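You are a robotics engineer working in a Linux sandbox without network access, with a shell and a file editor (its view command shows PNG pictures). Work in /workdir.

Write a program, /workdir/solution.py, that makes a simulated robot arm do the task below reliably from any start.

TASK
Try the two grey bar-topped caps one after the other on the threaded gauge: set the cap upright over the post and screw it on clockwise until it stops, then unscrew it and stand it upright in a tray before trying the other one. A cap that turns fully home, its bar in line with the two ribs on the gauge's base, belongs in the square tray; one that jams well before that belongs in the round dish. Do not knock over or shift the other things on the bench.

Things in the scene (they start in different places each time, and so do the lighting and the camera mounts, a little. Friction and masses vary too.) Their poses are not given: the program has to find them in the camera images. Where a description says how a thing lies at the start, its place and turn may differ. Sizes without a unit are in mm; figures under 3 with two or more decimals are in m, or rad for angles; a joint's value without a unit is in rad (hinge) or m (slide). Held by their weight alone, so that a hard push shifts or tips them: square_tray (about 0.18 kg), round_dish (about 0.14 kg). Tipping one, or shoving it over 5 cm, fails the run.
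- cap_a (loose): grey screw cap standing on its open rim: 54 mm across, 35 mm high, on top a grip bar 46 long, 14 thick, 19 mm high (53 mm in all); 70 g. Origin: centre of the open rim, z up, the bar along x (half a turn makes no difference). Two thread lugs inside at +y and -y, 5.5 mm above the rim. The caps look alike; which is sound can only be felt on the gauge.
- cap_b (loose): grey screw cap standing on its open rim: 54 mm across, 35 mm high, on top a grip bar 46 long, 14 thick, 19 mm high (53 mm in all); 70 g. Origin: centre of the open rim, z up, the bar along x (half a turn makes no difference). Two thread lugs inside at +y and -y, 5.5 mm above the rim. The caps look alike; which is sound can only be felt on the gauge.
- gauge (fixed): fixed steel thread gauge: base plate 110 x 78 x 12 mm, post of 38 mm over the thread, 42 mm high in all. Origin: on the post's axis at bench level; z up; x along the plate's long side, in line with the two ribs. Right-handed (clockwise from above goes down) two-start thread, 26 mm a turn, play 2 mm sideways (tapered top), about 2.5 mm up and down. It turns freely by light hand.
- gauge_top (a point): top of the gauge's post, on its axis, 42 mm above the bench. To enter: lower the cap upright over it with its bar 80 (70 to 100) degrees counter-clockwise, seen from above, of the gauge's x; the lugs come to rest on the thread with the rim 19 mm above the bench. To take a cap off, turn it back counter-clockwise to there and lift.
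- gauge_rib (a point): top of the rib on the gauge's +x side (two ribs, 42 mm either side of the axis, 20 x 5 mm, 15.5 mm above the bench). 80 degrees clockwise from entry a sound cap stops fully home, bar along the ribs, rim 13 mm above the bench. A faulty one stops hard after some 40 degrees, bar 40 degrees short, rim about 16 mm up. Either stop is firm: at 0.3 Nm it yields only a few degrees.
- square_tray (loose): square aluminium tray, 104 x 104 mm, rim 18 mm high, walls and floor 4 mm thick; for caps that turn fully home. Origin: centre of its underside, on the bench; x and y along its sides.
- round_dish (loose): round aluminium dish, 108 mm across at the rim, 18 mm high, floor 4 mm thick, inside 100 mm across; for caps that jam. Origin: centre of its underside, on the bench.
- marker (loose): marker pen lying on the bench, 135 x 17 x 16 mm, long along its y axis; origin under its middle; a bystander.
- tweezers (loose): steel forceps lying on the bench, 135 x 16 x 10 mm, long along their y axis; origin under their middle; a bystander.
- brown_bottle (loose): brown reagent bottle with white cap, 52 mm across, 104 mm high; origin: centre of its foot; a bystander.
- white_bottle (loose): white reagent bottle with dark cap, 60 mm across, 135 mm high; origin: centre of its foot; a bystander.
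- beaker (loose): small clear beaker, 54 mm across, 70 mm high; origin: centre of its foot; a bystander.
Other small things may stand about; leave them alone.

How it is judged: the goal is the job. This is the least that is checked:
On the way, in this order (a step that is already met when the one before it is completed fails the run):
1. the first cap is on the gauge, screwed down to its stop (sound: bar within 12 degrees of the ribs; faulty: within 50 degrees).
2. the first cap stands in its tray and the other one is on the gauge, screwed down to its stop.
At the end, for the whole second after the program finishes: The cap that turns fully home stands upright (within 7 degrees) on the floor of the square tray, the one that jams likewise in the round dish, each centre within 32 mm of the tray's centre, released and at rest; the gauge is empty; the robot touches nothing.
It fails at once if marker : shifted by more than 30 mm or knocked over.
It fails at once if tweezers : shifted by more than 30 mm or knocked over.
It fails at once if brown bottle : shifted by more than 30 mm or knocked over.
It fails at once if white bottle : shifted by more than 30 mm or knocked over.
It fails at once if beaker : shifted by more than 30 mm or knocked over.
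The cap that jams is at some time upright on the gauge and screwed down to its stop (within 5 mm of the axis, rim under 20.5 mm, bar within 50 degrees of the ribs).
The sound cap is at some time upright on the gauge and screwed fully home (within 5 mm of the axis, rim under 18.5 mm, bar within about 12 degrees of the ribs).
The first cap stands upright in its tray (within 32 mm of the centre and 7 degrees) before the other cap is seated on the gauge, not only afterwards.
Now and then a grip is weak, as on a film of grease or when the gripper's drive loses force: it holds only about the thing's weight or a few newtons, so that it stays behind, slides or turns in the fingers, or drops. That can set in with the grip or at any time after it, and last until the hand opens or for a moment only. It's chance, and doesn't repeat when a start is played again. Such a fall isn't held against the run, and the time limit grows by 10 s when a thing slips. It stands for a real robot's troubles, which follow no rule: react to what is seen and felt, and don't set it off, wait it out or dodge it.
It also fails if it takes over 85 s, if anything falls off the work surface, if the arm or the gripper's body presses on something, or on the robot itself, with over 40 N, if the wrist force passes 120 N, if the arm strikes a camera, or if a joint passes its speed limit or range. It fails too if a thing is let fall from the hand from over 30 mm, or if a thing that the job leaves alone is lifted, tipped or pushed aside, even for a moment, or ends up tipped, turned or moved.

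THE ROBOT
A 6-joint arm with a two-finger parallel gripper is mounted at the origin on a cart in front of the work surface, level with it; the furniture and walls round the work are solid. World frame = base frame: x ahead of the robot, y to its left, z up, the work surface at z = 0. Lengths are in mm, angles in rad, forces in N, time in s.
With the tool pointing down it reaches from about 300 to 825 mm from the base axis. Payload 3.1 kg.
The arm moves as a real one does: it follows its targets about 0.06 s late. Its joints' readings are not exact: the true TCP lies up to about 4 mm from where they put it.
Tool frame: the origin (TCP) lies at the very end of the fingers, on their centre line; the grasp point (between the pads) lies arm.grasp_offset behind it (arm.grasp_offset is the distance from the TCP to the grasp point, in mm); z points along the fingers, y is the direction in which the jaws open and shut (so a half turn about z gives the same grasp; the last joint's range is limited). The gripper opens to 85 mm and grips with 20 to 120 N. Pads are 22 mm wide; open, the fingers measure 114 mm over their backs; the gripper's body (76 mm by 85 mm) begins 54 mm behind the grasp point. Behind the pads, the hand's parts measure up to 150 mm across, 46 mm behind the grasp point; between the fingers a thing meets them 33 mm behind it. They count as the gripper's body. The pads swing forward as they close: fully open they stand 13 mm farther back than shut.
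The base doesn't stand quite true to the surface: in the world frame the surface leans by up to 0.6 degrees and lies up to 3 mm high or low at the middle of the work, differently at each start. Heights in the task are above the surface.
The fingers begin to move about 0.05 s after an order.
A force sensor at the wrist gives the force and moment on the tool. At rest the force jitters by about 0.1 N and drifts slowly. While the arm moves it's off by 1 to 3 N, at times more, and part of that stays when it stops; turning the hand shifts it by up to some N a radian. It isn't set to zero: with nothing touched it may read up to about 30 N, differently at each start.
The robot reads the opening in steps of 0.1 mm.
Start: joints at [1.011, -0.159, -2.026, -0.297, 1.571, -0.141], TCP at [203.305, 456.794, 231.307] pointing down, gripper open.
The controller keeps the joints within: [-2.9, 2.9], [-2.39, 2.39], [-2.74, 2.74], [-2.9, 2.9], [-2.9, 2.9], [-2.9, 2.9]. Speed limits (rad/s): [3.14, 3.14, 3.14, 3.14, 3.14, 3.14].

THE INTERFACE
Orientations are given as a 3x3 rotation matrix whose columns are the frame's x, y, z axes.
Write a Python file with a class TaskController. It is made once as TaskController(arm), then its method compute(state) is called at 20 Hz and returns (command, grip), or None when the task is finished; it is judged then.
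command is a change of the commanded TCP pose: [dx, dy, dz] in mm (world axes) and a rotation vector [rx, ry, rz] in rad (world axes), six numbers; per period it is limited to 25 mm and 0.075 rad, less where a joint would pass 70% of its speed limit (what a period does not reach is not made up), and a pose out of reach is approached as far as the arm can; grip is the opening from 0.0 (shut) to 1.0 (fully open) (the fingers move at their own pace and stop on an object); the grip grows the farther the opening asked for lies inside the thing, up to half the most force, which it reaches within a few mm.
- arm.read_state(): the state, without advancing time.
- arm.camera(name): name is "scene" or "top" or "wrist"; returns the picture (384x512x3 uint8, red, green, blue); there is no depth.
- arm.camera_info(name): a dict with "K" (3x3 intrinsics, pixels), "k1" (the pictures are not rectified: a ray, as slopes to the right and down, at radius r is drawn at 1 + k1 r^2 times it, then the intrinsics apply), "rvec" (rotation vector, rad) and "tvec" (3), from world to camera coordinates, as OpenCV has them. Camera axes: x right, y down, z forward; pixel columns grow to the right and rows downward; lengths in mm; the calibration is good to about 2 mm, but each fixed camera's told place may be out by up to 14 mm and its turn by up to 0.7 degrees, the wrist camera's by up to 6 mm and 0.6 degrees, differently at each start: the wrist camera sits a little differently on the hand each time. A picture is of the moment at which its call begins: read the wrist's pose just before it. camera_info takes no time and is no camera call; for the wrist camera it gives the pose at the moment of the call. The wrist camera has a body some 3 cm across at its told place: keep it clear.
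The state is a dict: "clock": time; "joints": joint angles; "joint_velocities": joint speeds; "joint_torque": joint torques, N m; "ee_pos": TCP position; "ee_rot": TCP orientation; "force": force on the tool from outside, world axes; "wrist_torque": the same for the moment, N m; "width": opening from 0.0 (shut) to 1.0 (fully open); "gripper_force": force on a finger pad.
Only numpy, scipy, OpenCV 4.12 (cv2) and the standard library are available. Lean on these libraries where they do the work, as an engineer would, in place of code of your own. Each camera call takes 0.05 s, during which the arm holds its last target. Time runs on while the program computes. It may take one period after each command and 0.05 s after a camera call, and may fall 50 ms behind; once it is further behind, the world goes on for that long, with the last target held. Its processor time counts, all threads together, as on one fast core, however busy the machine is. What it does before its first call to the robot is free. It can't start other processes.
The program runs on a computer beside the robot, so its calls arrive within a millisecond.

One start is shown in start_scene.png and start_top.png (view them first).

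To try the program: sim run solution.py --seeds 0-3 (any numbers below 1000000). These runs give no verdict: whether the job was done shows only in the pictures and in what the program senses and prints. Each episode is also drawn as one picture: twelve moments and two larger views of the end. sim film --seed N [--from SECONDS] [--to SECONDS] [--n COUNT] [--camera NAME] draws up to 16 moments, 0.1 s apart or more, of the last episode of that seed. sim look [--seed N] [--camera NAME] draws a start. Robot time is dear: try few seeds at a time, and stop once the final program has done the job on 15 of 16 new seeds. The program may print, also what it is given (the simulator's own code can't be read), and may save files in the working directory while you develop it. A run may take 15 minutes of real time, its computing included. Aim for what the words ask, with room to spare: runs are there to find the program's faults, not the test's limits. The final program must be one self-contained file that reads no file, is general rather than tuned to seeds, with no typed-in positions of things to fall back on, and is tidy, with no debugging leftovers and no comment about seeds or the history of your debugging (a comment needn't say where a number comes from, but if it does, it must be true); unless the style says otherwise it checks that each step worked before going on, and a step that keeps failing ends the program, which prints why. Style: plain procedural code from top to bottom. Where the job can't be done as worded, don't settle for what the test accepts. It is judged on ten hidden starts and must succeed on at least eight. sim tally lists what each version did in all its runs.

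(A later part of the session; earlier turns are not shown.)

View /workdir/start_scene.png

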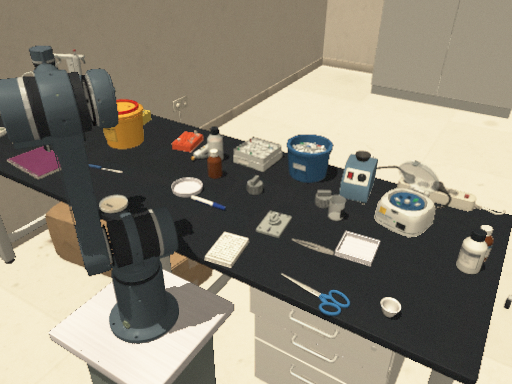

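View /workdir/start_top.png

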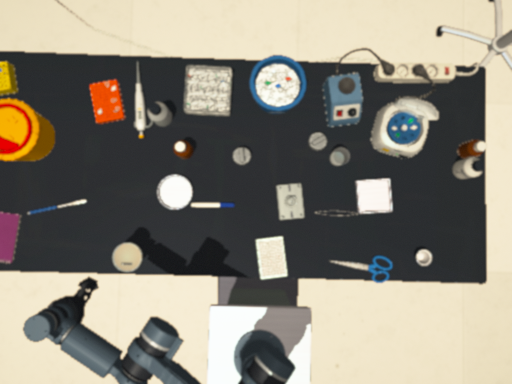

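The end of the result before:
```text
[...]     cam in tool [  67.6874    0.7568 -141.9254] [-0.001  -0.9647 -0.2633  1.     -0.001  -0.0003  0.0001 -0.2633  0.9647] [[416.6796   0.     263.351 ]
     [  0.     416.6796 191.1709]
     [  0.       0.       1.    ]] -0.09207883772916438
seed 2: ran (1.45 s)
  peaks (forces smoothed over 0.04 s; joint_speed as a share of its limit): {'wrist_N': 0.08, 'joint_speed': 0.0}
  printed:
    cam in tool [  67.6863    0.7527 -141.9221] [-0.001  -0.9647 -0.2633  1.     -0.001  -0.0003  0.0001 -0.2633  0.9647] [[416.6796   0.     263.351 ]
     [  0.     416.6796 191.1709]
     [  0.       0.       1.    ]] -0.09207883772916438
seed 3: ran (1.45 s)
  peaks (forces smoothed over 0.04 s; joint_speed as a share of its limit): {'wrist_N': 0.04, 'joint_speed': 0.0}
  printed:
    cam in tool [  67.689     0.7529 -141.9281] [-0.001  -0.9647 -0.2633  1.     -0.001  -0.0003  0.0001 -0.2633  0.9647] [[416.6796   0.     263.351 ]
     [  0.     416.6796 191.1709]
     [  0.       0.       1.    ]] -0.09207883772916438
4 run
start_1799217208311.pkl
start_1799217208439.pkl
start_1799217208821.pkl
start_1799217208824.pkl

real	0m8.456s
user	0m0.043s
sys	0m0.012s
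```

```bash
cd /workdir; mkdir -p looks; for s in $(seq 0 47); do f=$(sim look --seed $s --camera top | awk '{print $2}'); cp $f looks/$s.png; done; python3 -c "
import cv2,numpy as np
for k in range(2):
  I=[cv2.resize(cv2.imread(f'looks/{i}.png')[60:290,100:420],None,fx=1.5,fy=1.5,interpolation=cv2.INTER_CUBIC) for i in range(8+20*k,28+20*k)]
  cv2.imwrite(f'm{k}.png',np.vstack([np.hstack(I[r*4:r*4+4]) for r in range(5)]))"
```

View /workdir/m0.png

View /workdir/m1.png

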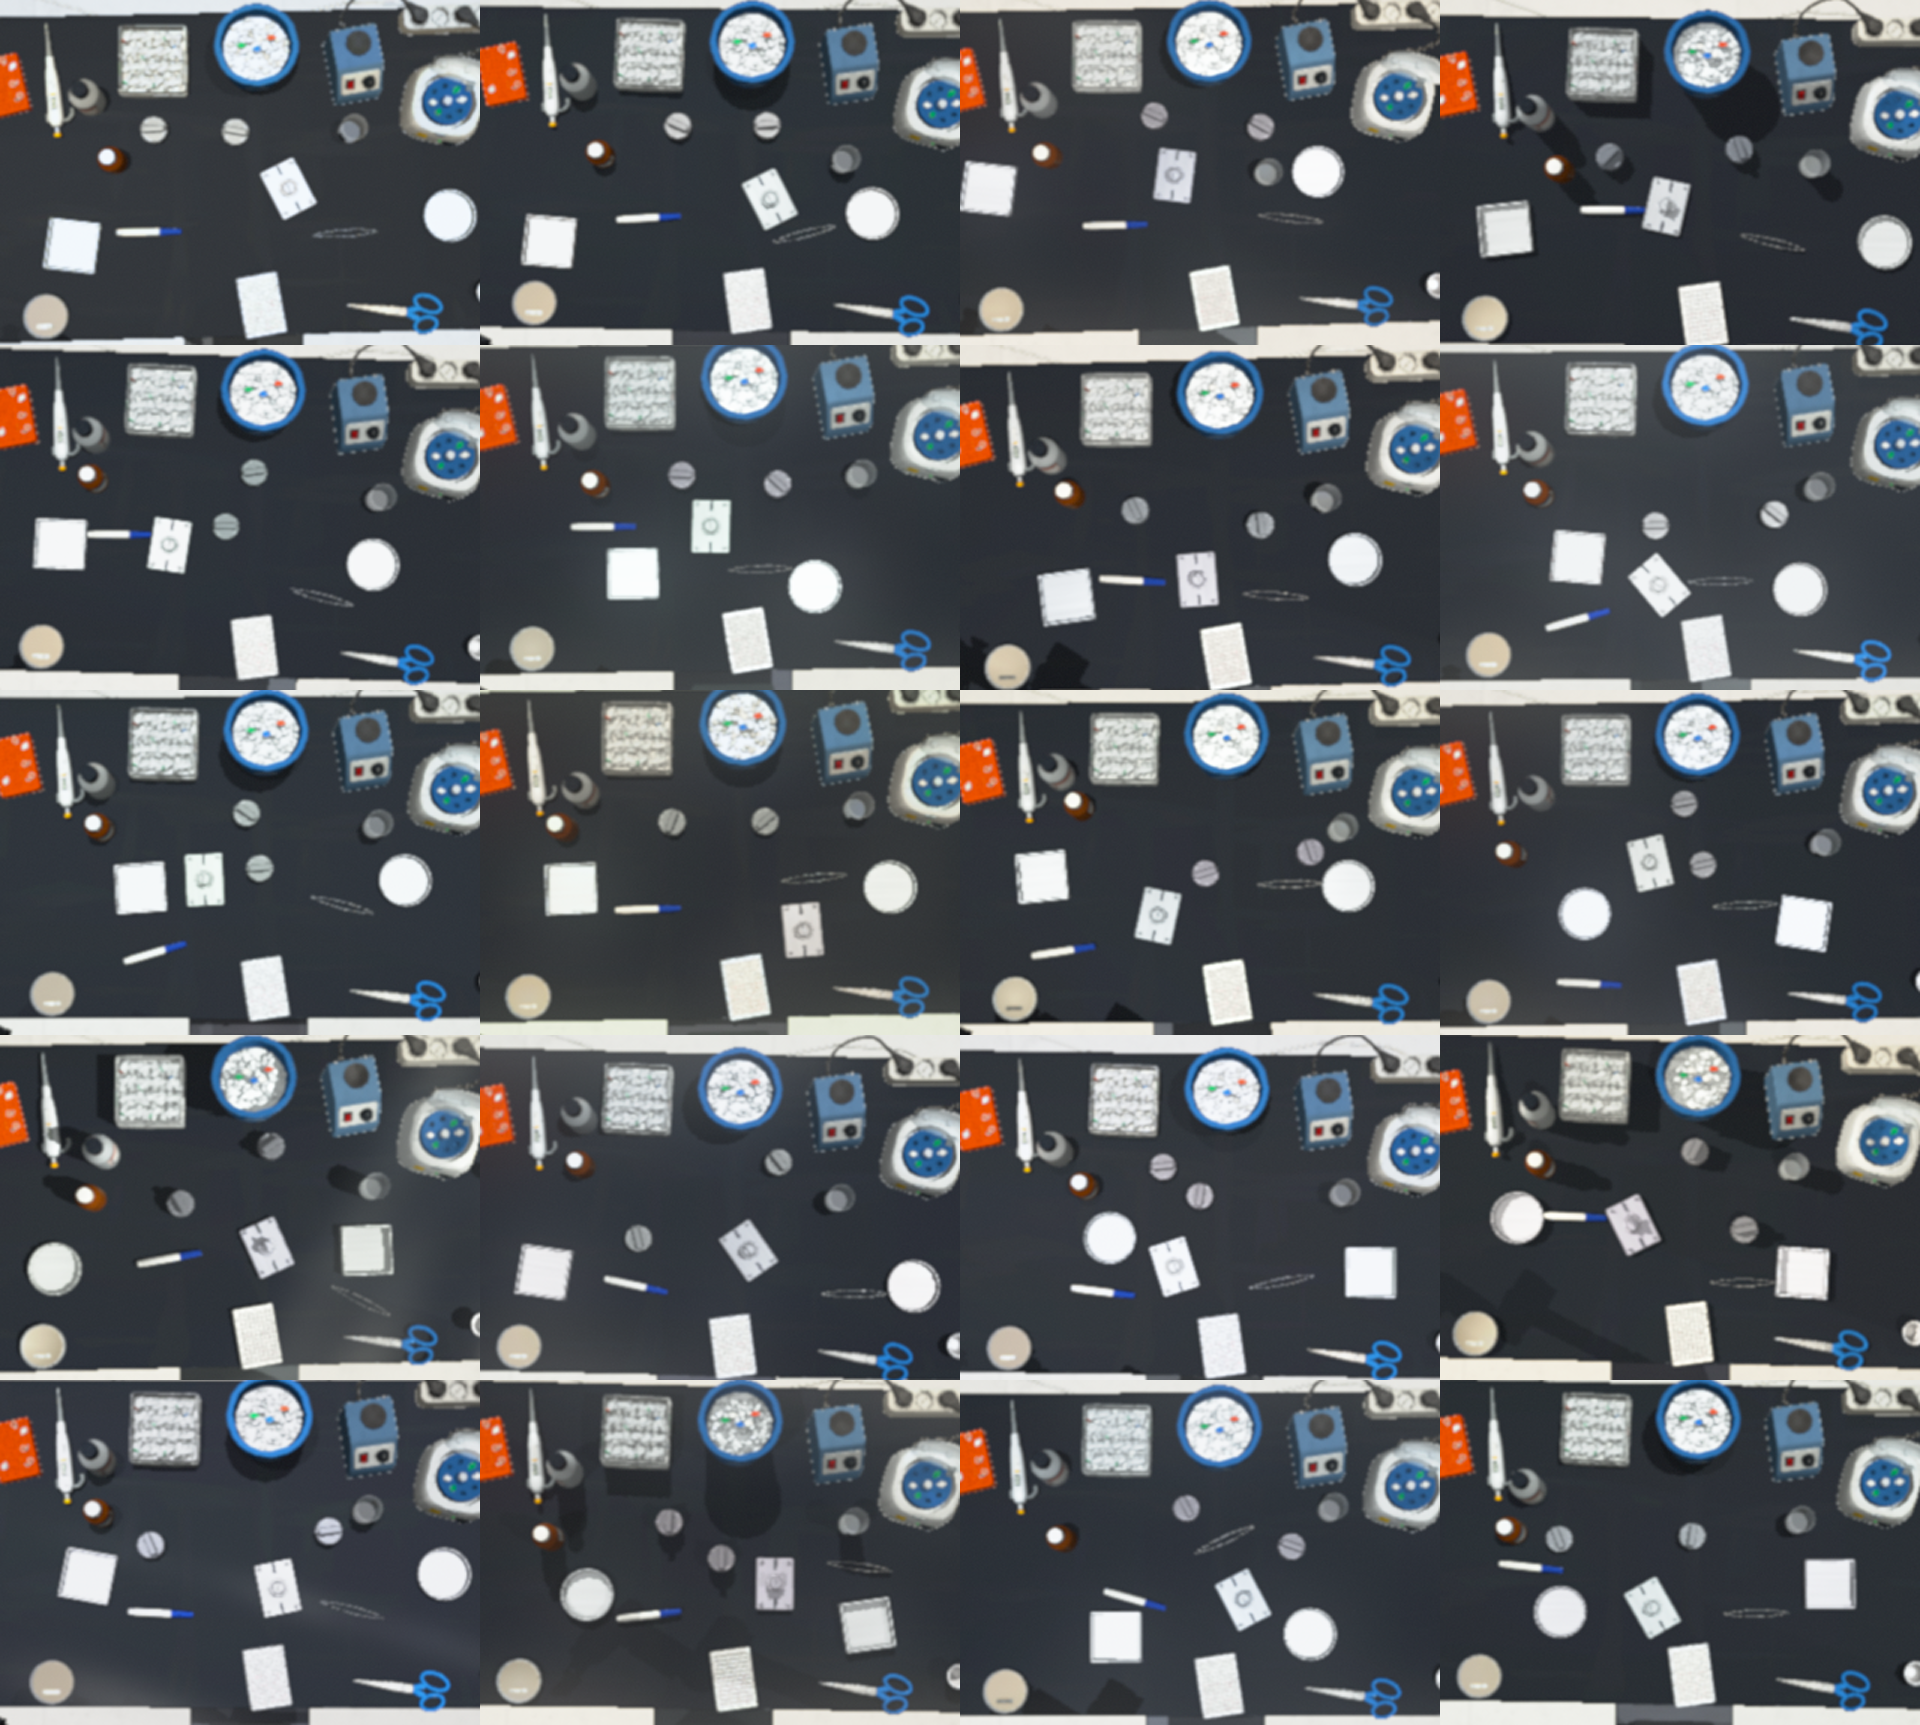

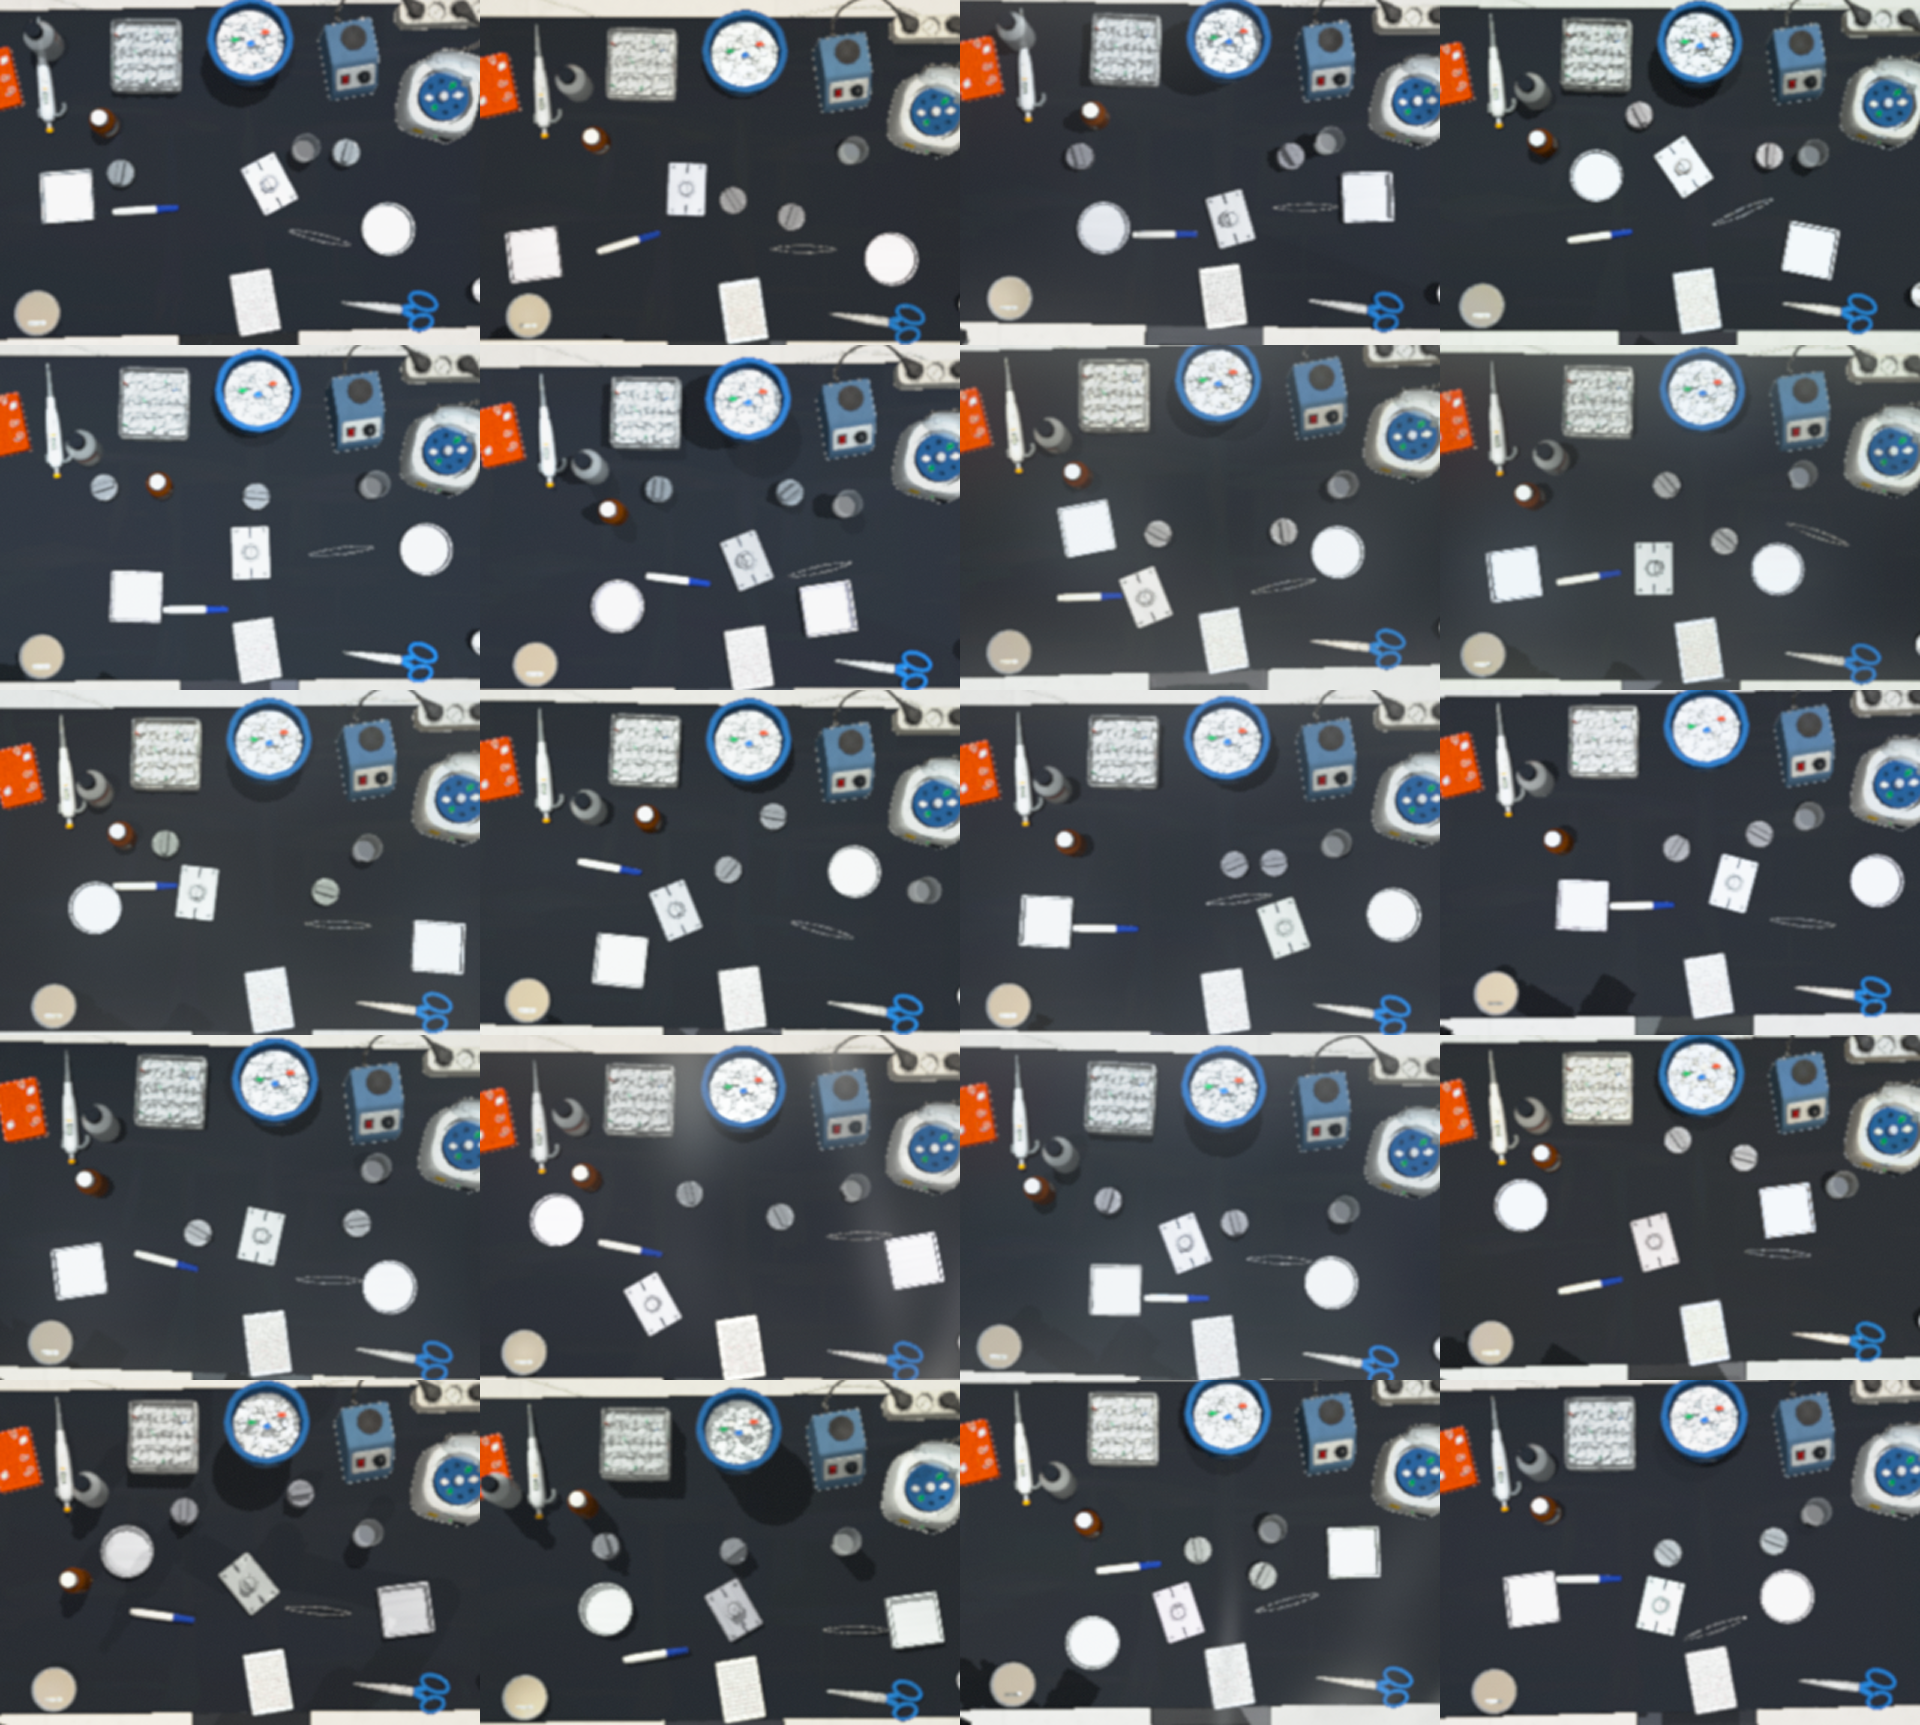

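```bash
cd /workdir; cat > t_top.py <<'E'
import numpy as np, cv2, pickle, glob, time
info=pickle.load(open(sorted(glob.glob('d/start*'))[0],'rb'))['top'][0]
def project(cam,P):
    R=cv2.Rodrigues(np.array(cam['rvec'],float))[0]
    q=P@R.T+cam['tvec']; s=q[...,:2]/q[...,2:]
    s=s*(1+cam['k1']*(s**2).sum(-1,keepdims=True))
    return s*np.diag(cam['K'])[:2]+cam['K'][:2,2]
def ortho(img,cam,x0,x1,y0,y1,z,st):
    X,Y=np.meshgrid(np.arange(x0,x1,st),np.arange(y0,y1,st))
    uv=project(cam,np.dstack([X,Y,np.full(X.shape,z)]).astype(float)).astype(np.float32)
    return cv2.remap(img,uv,None,cv2.INTER_CUBIC)
if __name__=='__main__':
  rows=[]
  for s in [0,1,11,20,22,25,28,30,41,44,45,46]:
    im=cv2.imread(f'looks/{s}.png')
    o=ortho(im,info,430,780,-350,350,35,1.5)
    rows.append(o)
  cv2.imwrite('m.png',np.vstack([np.hstack(rows[:6]),np.hstack(rows[6:])]))
  print(cv2.imread('looks/41.png')[150:260:10,100:420:20,1])
E
python3 t_top.py
```

View /workdir/m.png

```text
[[ 54  53 171  68  55  58  65  73  64  58  56  55  63  69 169  98]
 [ 52  52  57  57  43  56  64 139  60  55  55  54  91  88  83 124]
 [ 52  52 171 224  60  56  61 144  57  54  54  54  56  70  63  59]
 [ 52  53 250 250  59  56  61  58  54  54 160  52  55  73  66  61]
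 [ 51  51 250 250  58  55  61  59  55  54  75  52  59  89  68  85]
 [ 51  52  53  53 152 197  62  61  55  54  54  52  55  73 248 246]
 [ 51  55  54  53  55  54  61  62  57  55  53  53  55  74 246 246]
 [ 53  51  50  53  54  54  80  62  57  55  54  55  55  72 244 246]
 [ 50  50  49  48  50 224 247  60  56  57  53  53  55  66  91  63]
 [ 50  49  50  49  50 103 196  59  57  57  56  54  55  65  72  64]
 [ 49  49  49  49  51  52 203  58 208 249  56  54  55  61  69  66]]
```

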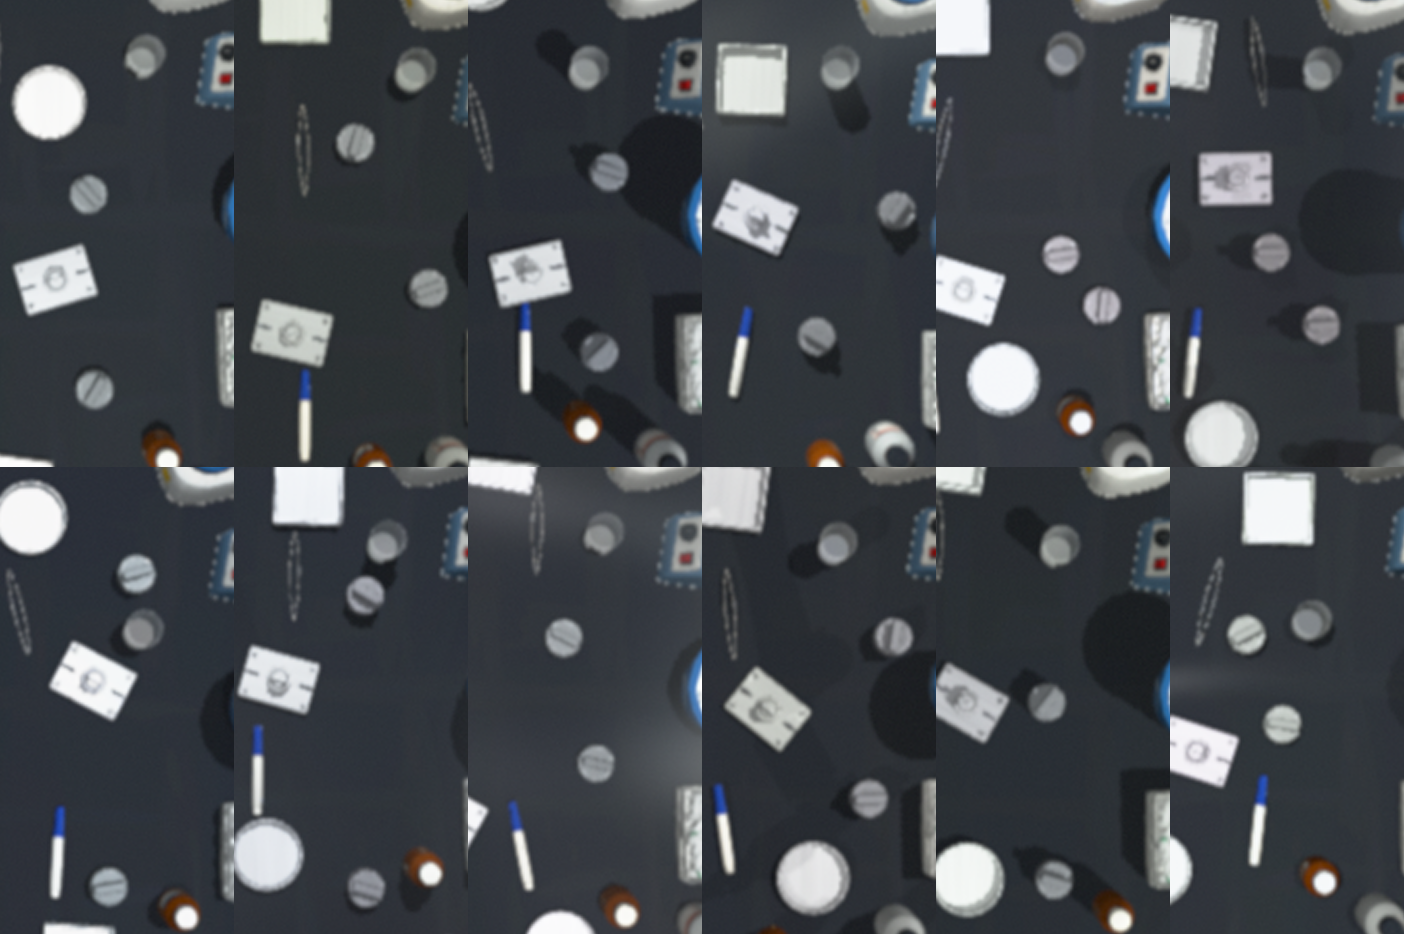

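```bash
cd /workdir; cat > t_top2.py <<'E'
from t_top import *
def rot2(a): return np.array([[np.cos(a),-np.sin(a)],[np.sin(a),np.cos(a)]])
def circle(r,n=60):
    a=np.linspace(0,2*np.pi,n,endpoint=False);N=np.c_[np.cos(a),np.sin(a)];return r*N,N
def rect(l,w,n=15):
    t=np.linspace(-.45,.45,n);o=np.ones(n)
    P=np.r_[np.c_[t*l,o*w/2],np.c_[o*l/2,t*w]];N=np.r_[np.c_[0*o,o],np.c_[o,0*o]]
    return np.r_[P,-P],np.r_[N,-N]
def field(g,soft):
    g=np.log(g+20.)
    G=np.dstack([cv2.Sobel(g,cv2.CV_32F,1,0),cv2.Sobel(g,cv2.CV_32F,0,1)])/8
    return -G/np.sqrt((G**2).sum(-1,keepdims=True)+soft**2),G
def match(F,shape,st,angles):
    P,N=shape;h=int(np.linalg.norm(P,axis=1).max()/st)+2
    S=[]
    for a in angles:
        k=np.zeros((2*h+1,2*h+1,2),np.float32);ij=np.rint(P@rot2(a).T/st).astype(int)+h
        np.add.at(k,(ij[:,1],ij[:,0]),N@rot2(a).T/len(P))
        S.append(cv2.filter2D(F,-1,k[...,0])[...,0]+cv2.filter2D(F,-1,k[...,1])[...,1])
    S=np.array(S);return S.max(0),np.array(angles)[S.argmax(0)]
def peaks(S,n,r):
    S=S.copy();o=[]
    for _ in range(n):
        _,v,_,p=cv2.minMaxLoc(S);o.append((v,p));cv2.circle(S,p,r,-1,-1)
    return o
st=2.5
tiles=[]
for s in range(48):
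    im=cv2.imread(f'looks/{s}.png');t=time.time()
    o=ortho(im,info,250,830,-520,520,18,st);g=cv2.cvtColor(o,cv2.COLOR_BGR2GRAY).astype(np.float32)
    F,G=field(g,.12);out=f'{s:2d}'
    for nm,sh,an in(('g',rect(110,78),np.radians(np.arange(-90,90,5))),('t',rect(104,104),np.radians(np.arange(0,90,5))),('d',circle(54),[0])):
        S,A=match(F,sh,st,an);p=peaks(S,2,20)
        out+=f' {nm} {p[0][0]:.2f}/{p[1][0]:.2f} ({250+st*p[0][1][0]:.0f},{-520+st*p[0][1][1]:.0f})'
        cv2.putText(o,nm,p[0][1],0,.7,(0,0,255),2)
    F,G=field(g,.06)
    S,A=match(F,circle(27.5),st,[0]);out+=' | '
    for k,(v,p) in enumerate(peaks(S,5,14)):
        m=np.zeros(g.shape,np.uint8);cv2.circle(m,p,8,1,-1);z=G[m>0];z=z[:,0]+1j*z[:,1]
        co=abs((z**2).sum())/(abs(z)**2).sum()
        out+=f' {v:.2f}/{co:.2f}';cv2.putText(o,str(k),p,0,.6,(0,255,0),2)
    print(out,f'{time.time()-t:.2f}');tiles.append(o[40:-40])
cv2.imwrite('m.png',np.vstack([np.hstack(tiles[i*10:i*10+10]) for i in range(4)]))
E
python3 t_top2.py
```

View /workdir/m.png

```text
 0 g 0.91/0.70 (512,70) t 0.81/0.58 (450,395) d 0.89/0.53 (505,-200) |  0.96/0.86 0.95/0.80 0.82/0.40 0.79/0.35 0.72/0.12 1.75
 1 g 0.91/0.71 (518,150) t 0.91/0.57 (522,-345) d 0.86/0.60 (462,422) |  0.99/0.19 0.95/0.47 0.95/0.61 0.86/0.43 0.68/0.29 1.71
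 2 g 0.93/0.69 (510,-15) t 0.86/0.55 (402,298) d 0.90/0.57 (578,-315) |  0.98/0.21 0.96/0.86 0.96/0.74 0.80/0.45 0.74/0.15 1.73
 3 g 0.93/0.71 (528,30) t 0.88/0.56 (555,-330) d 0.90/0.59 (520,440) |  0.97/0.62 0.96/0.88 0.94/0.12 0.84/0.40 0.75/0.11 1.75
 4 g 0.91/0.70 (458,115) t 0.80/0.58 (425,438) d 0.89/0.52 (448,-338) |  0.99/0.15 0.97/0.92 0.96/0.85 0.79/0.51 0.76/0.07 1.76
 5 g 0.95/0.71 (470,110) t 0.91/0.56 (460,-170) d 0.90/0.58 (595,315) |  0.98/0.28 0.97/0.77 0.97/0.82 0.78/0.13 0.73/0.09 1.75
 6 g 0.92/0.69 (485,115) t 0.87/0.55 (480,430) d 0.89/0.59 (478,-168) |  0.98/0.17 0.97/0.95 0.97/0.61 0.79/0.49 0.74/0.09 1.75
 7 g 0.91/0.70 (580,68) t 0.80/0.56 (565,318) d 0.88/0.51 (490,-240) |  0.98/0.14 0.96/0.80 0.95/0.95 0.76/0.06 0.75/0.10 1.75
 8 g 0.93/0.71 (560,-70) t 0.82/0.55 (442,385) d 0.92/0.55 (502,-410) |  0.98/0.19 0.96/0.92 0.96/0.87 0.82/0.52 0.77/0.12 1.73
 9 g 0.93/0.71 (538,-72) t 0.90/0.56 (452,390) d 0.90/0.63 (508,-290) |  0.97/0.90 0.97/0.96 0.82/0.50 0.77/0.20 0.77/0.12 1.73
10 g 0.92/0.69 (588,85) t 0.69/0.54 (560,472) d 0.92/0.48 (595,-218) |  0.99/0.29 0.96/0.87 0.96/0.88 0.90/0.38 0.75/0.13 1.76
11 g 0.91/0.70 (522,60) t 0.80/0.55 (478,400) d 0.84/0.51 (448,-395) |  0.95/0.53 0.93/0.97 0.90/0.33 0.77/0.53 0.69/0.86 1.77
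12 g 0.93/0.71 (538,180) t 0.91/0.65 (540,410) d 0.92/0.59 (495,-248) |  0.99/0.16 0.96/0.91 0.96/0.91 0.77/0.41 0.76/0.11 1.71
13 g 0.93/0.71 (575,50) t 0.89/0.55 (478,212) d 0.86/0.56 (450,-168) |  0.96/0.93 0.95/0.96 0.84/0.37 0.79/0.08 0.63/0.77 1.51
14 g 0.92/0.70 (465,38) t 0.81/0.58 (428,312) d 0.87/0.59 (505,-295) |  0.96/0.76 0.96/0.84 0.82/0.16 0.81/0.35 0.76/0.45 1.43
15 g 0.90/0.69 (452,75) t 0.84/0.57 (512,245) d 0.83/0.57 (442,-220) |  0.96/0.93 0.96/0.89 0.81/0.14 0.76/0.37 0.76/0.08 1.58
16 g 0.93/0.71 (558,105) t 0.91/0.55 (542,240) d 0.90/0.63 (558,-318) |  0.98/0.17 0.97/0.91 0.97/0.93 0.77/0.13 0.74/0.12 1.53
17 g 0.91/0.70 (452,-140) t 0.81/0.55 (540,345) d 0.87/0.58 (542,-328) |  0.96/0.81 0.95/0.75 0.75/0.10 0.72/0.14 0.70/0.44 1.46
18 g 0.93/0.71 (482,120) t 0.90/0.59 (565,365) d 0.92/0.62 (545,-280) |  0.97/0.86 0.96/0.85 0.90/0.29 0.80/0.27 0.75/0.09 1.41
19 g 0.93/0.71 (592,92) t 0.91/0.55 (465,-228) d 0.90/0.62 (488,232) |  0.99/0.18 0.96/0.89 0.96/0.83 0.83/0.45 0.76/0.11 1.38
20 g 0.93/0.74 (510,-25) t 0.88/0.54 (502,-235) d 0.86/0.55 (465,418) |  0.97/0.10 0.95/0.84 0.93/0.77 0.75/0.68 0.73/0.13 1.25
21 g 0.92/0.68 (505,-28) t 0.86/0.58 (460,402) d 0.91/0.62 (428,-375) |  0.99/0.24 0.97/0.94 0.96/0.93 0.77/0.45 0.74/0.14 1.68
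22 g 0.93/0.71 (470,85) t 0.93/0.63 (458,-325) d 0.90/0.62 (530,222) |  0.99/0.20 0.97/0.79 0.96/0.88 0.76/0.09 0.76/0.49 1.76
23 g 0.93/0.73 (558,130) t 0.89/0.59 (458,-225) d 0.88/0.58 (575,375) |  0.99/0.41 0.96/0.89 0.96/0.88 0.83/0.63 0.73/0.66 1.74
24 g 0.91/0.71 (520,-48) t 0.86/0.55 (548,352) d 0.86/0.56 (548,-398) |  0.97/0.53 0.95/0.88 0.79/0.21 0.76/0.10 0.75/0.41 1.72
25 g 0.93/0.71 (528,-85) t 0.88/0.56 (442,-278) d 0.88/0.59 (508,310) |  0.98/0.22 0.96/0.64 0.96/0.63 0.78/0.53 0.69/0.64 1.71
26 g 0.93/0.71 (495,-60) t 0.92/0.55 (418,208) d 0.89/0.59 (422,-200) |  0.98/0.28 0.97/0.87 0.96/0.90 0.76/0.11 0.75/0.11 1.71
27 g 0.94/0.70 (480,90) t 0.94/0.56 (528,-285) d 0.91/0.64 (470,282) |  0.99/0.23 0.97/0.79 0.97/0.80 0.79/0.39 0.76/0.09 1.72
28 g 0.91/0.71 (570,-30) t 0.81/0.56 (545,395) d 0.89/0.55 (475,-280) |  0.99/0.24 0.96/0.91 0.96/0.64 0.82/0.52 0.77/0.12 1.72
29 g 0.93/0.70 (560,100) t 0.87/0.57 (422,422) d 0.91/0.60 (412,-328) |  0.99/0.16 0.97/0.87 0.96/0.93 0.77/0.48 0.74/0.13 1.72
30 g 0.94/0.70 (498,-32) t 0.92/0.55 (542,-322) d 0.88/0.58 (480,232) |  0.99/0.30 0.96/0.90 0.95/0.91 0.77/0.50 0.74/0.09 1.66
31 g 0.93/0.70 (608,22) t 0.89/0.56 (432,-242) d 0.90/0.61 (590,208) |  0.99/0.30 0.97/0.88 0.96/0.69 0.75/0.07 0.74/0.50 1.68
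32 g 0.94/0.71 (520,8) t 0.89/0.59 (430,250) d 0.91/0.57 (525,-360) |  0.98/0.20 0.97/0.90 0.96/0.85 0.77/0.09 0.75/0.46 1.68
33 g 0.92/0.72 (505,-25) t 0.87/0.56 (402,-195) d 0.91/0.59 (410,245) |  0.96/0.83 0.96/0.74 0.78/0.45 0.78/0.08 0.77/0.23 1.70
34 g 0.91/0.69 (428,145) t 0.86/0.54 (572,270) d 0.87/0.55 (520,-258) |  0.98/0.15 0.96/0.92 0.96/0.88 0.75/0.39 0.72/0.10 1.52
35 g 0.93/0.68 (488,85) t 0.83/0.57 (475,380) d 0.89/0.59 (485,-175) |  0.98/0.35 0.96/0.92 0.95/0.69 0.78/0.32 0.74/0.12 1.50
36 g 0.92/0.70 (530,120) t 0.85/0.56 (415,-382) d 0.88/0.58 (500,338) |  0.97/0.93 0.96/0.73 0.80/0.11 0.77/0.46 0.75/0.08 1.45
37 g 0.91/0.71 (495,125) t 0.88/0.56 (390,240) d 0.91/0.58 (575,-252) |  0.99/0.13 0.97/0.91 0.96/0.92 0.78/0.31 0.75/0.13 1.47
38 g 0.91/0.69 (458,-142) t 0.86/0.57 (472,355) d 0.83/0.60 (482,-375) |  0.96/0.89 0.96/0.87 0.80/0.33 0.76/0.29 0.75/0.08 1.46
39 g 0.93/0.70 (550,-82) t 0.91/0.58 (505,235) d 0.89/0.59 (555,-382) |  0.97/0.85 0.96/0.95 0.79/0.31 0.77/0.44 0.76/0.11 1.32
40 g 0.90/0.69 (532,-12) t 0.84/0.63 (462,370) d 0.85/0.55 (428,-282) |  0.96/0.85 0.96/0.69 0.79/0.29 0.77/0.42 0.76/0.12 0.92
41 g 0.93/0.70 (392,172) t 0.86/0.56 (482,-375) d 0.89/0.54 (570,375) |  0.97/0.02 0.96/0.91 0.96/0.51 0.74/0.45 0.70/0.10 1.03
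42 g 0.92/0.68 (520,62) t 0.89/0.60 (422,210) d 0.87/0.60 (435,-245) |  0.98/0.13 0.96/0.85 0.95/0.78 0.75/0.43 0.75/0.08 0.93
43 g 0.94/0.70 (522,85) t 0.87/0.57 (588,-195) d 0.89/0.59 (600,368) |  0.99/0.30 0.97/0.82 0.97/0.92 0.76/0.14 0.72/0.41 1.08
44 g 0.92/0.70 (530,12) t 0.85/0.53 (475,-318) d 0.89/0.59 (598,270) |  0.96/0.43 0.96/0.87 0.81/0.21 0.79/0.44 0.73/0.10 0.99
45 g 0.92/0.71 (475,2) t 0.85/0.56 (452,-375) d 0.89/0.56 (478,272) |  0.99/0.34 0.95/0.71 0.95/0.96 0.82/0.60 0.73/0.76 1.00
46 g 0.91/0.71 (470,78) t 0.88/0.57 (595,-292) d 0.87/0.57 (405,258) |  0.97/0.89 0.96/0.74 0.81/0.45 0.79/0.39 0.75/0.13 1.08
47 g 0.91/0.70 (482,72) t 0.83/0.57 (498,342) d 0.87/0.56 (502,-195) |  0.97/0.95 0.97/0.81 0.75/0.49 0.73/0.11 0.70/0.21 0.93
```

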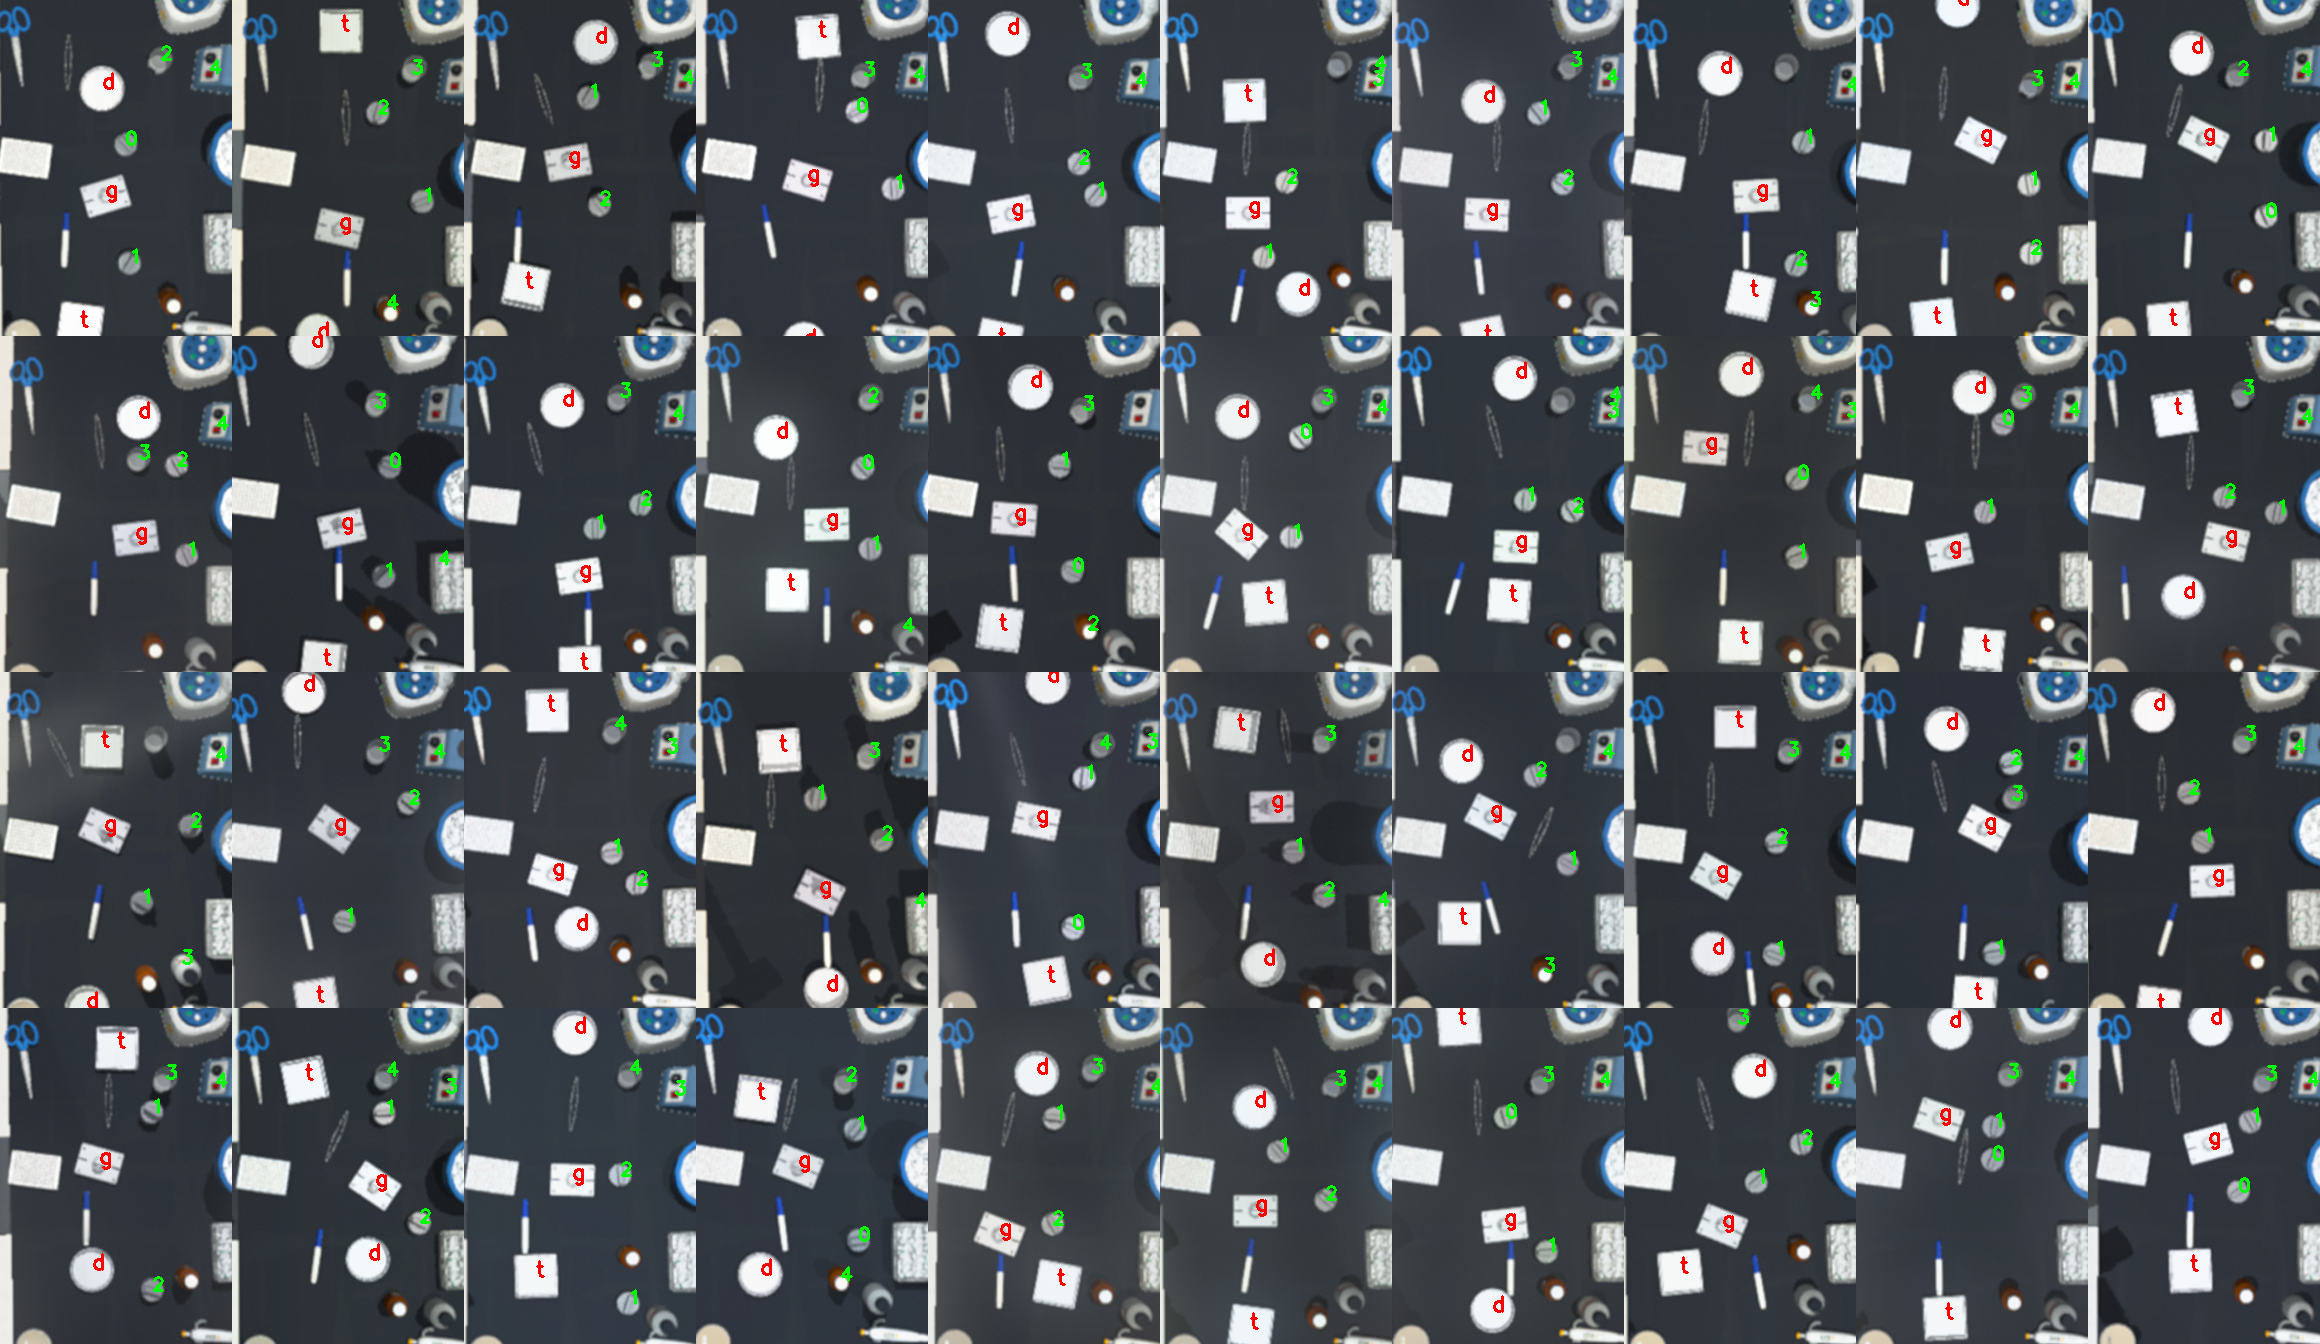

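```bash
cd /workdir; cat > explore.py <<'E'
import numpy as np, cv2, pickle, time
from scipy.spatial.transform import Rotation as Rot
E
sed -n '/^def project/,/^    return cv2.remap/p' t_top.py >> explore.py
sed -n '/^def rot2/,/^st=2.5/p' t_top2.py >> explore.py
cat >> explore.py <<'E'
def down(y): return np.array([[np.cos(y),np.sin(y),0],[np.sin(y),-np.cos(y),0],[0,0,-1.]])
class TaskController:
    def __init__(s,arm): s.arm=arm; s.g=s.run(); s.log=[]; s.pics=[]; s.grip=1.
    def compute(s,st):
        s.st=st
        try: c=next(s.g)
        except StopIteration:
            pickle.dump((s.log,s.pics),open(f'/workdir/d/ex_{s.tag}.pkl','wb')); return None
        s.log.append((st,s.p.copy(),s.R.copy())); return c,s.grip
    def move(s,p,y,v=300,w=1.2,settle=10):
        p0,R0=s.p,s.R; rv=Rot.from_matrix(down(y)@R0.T).as_rotvec()
        n=int(max(np.linalg.norm(p-p0)/v,np.linalg.norm(rv)/w,.2)*1.57*20)+1
        for k in range(1,n+1):
            u=.5-.5*np.cos(np.pi*k/n); pn=p0+u*(p-p0); Rn=Rot.from_rotvec(u*rv).as_matrix()@R0
            c=np.r_[pn-s.p,Rot.from_matrix(Rn@s.R.T).as_rotvec()]; s.p,s.R=pn,Rn; yield c
        for k in range(settle): yield np.zeros(6)
    def snap(s,n): s.pics.append((n,s.arm.read_state(),s.arm.camera_info('wrist'),s.arm.camera('wrist')))
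    def run(s):
        s.p=np.array(s.st['ee_pos']);s.R=np.array(s.st['ee_rot'])
        info=s.arm.camera_info('top');im=s.arm.camera('top')
        o=ortho(im,info,250,830,-520,520,18,st);g=cv2.cvtColor(o,cv2.COLOR_RGB2GRAY).astype(np.float32)
        F,G=field(g,.12);W=lambda p:np.array([250+st*p[0],-520+st*p[1]])
        S,A=match(F,rect(110,78),st,np.radians(np.arange(-90,90,5)));p=peaks(S,1,5)[0][1];gp=W(p);ga=A[p[1],p[0]]
        s.tag=f'{gp[0]:.0f}_{gp[1]:.0f}'
        S,A=match(F,circle(54),st,[0]);dp=W(peaks(S,1,5)[0][1])
        F,G=field(g,.06);S,A=match(F,circle(27.5),st,[0]);C=[]
        for v,p in peaks(S,5,14):
            m=np.zeros(g.shape,np.uint8);cv2.circle(m,p,8,1,-1);z=G[m>0];z=z[:,0]+1j*z[:,1]
            C.append((v+.3*abs((z**2).sum())/(abs(z)**2).sum(),W(p),np.angle((z**2).sum())/2+np.pi/2))
        C.sort(key=lambda c:-c[0]);print(gp,ga,C)
        for k in range(10): yield np.zeros(6)
        s.grip=.4
        for y,z in((ga+1.4,150),(ga+1.4,90),(ga,90),(ga-1.4,90),(ga-1.4,150)):
            yield from s.move(np.r_[gp-15*np.array([np.cos(y),np.sin(y)]),z],y); s.snap('g')
        for _,p,a in C[:2]:
            a=(a+np.pi/2)%np.pi-np.pi/2
            for z in(150,90):
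                yield from s.move(np.r_[p-15*np.array([np.cos(a),np.sin(a)]),z],a); s.snap('c')
            yield from s.move(np.r_[p,150],a,settle=0)
        yield from s.move(np.r_[dp,150],0); s.snap('d')
E
sim run explore.py --seeds 0; sim run explore.py --seeds 45; ls d
```

```text
seed 0: ran (24.5 s, 0.55 s of it while the program computed)
  peaks (forces smoothed over 0.04 s; joint_speed as a share of its limit): {'wrist_N': 2.83, 'joint_speed': 0.49}
  printed:
    [512.5  70. ] -0.2617993877991494 [(np.float32(1.2194082), array([562.5, -60. ]), np.float32(0.8235832)), (np.float32(1.195292), array([572.5, 235. ]), np.float32(2.1016037)), (np.float32(0.9358061), array([ 650. , -272.5]), np.float32(0.57007205)), (np.float32(0.891148), array([ 320., -505.]), np.float32(1.8484505)), (np.float32(0.7587803), array([ 772.5, -237.5]), np.float32(2.288559))]
seed 0 drawn, picture: /workdir/pics/film_5_0.png
1 run
seed 45: ran (19.62 s, 0.47 s of it while the program computed)
  peaks (forces smoothed over 0.04 s; joint_speed as a share of its limit): {'wrist_N': 2.9, 'joint_speed': 0.39}
  printed:
    [485. -30.] 0.5235987755982988 [(np.float32(1.2217479), array([610. , -32.5]), np.float32(2.2009678)), (np.float32(1.1668608), array([622.5, 240. ]), np.float32(0.24171281)), (np.float32(0.96845996), array([785., 130.]), np.float32(1.6667234)), (np.float32(0.95705533), array([ 630. , -272.5]), np.float32(1.114087)), (np.float32(0.74797523), array([ 785., -250.]), np.float32(2.2284942))]
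seed 45 drawn, picture: /workdir/pics/film_6_45.png
1 run
ex_485_-30.pkl
ex_512_70.pkl
start_1799217208311.pkl
start_1799217208439.pkl
start_1799217208821.pkl
start_1799217208824.pkl
```

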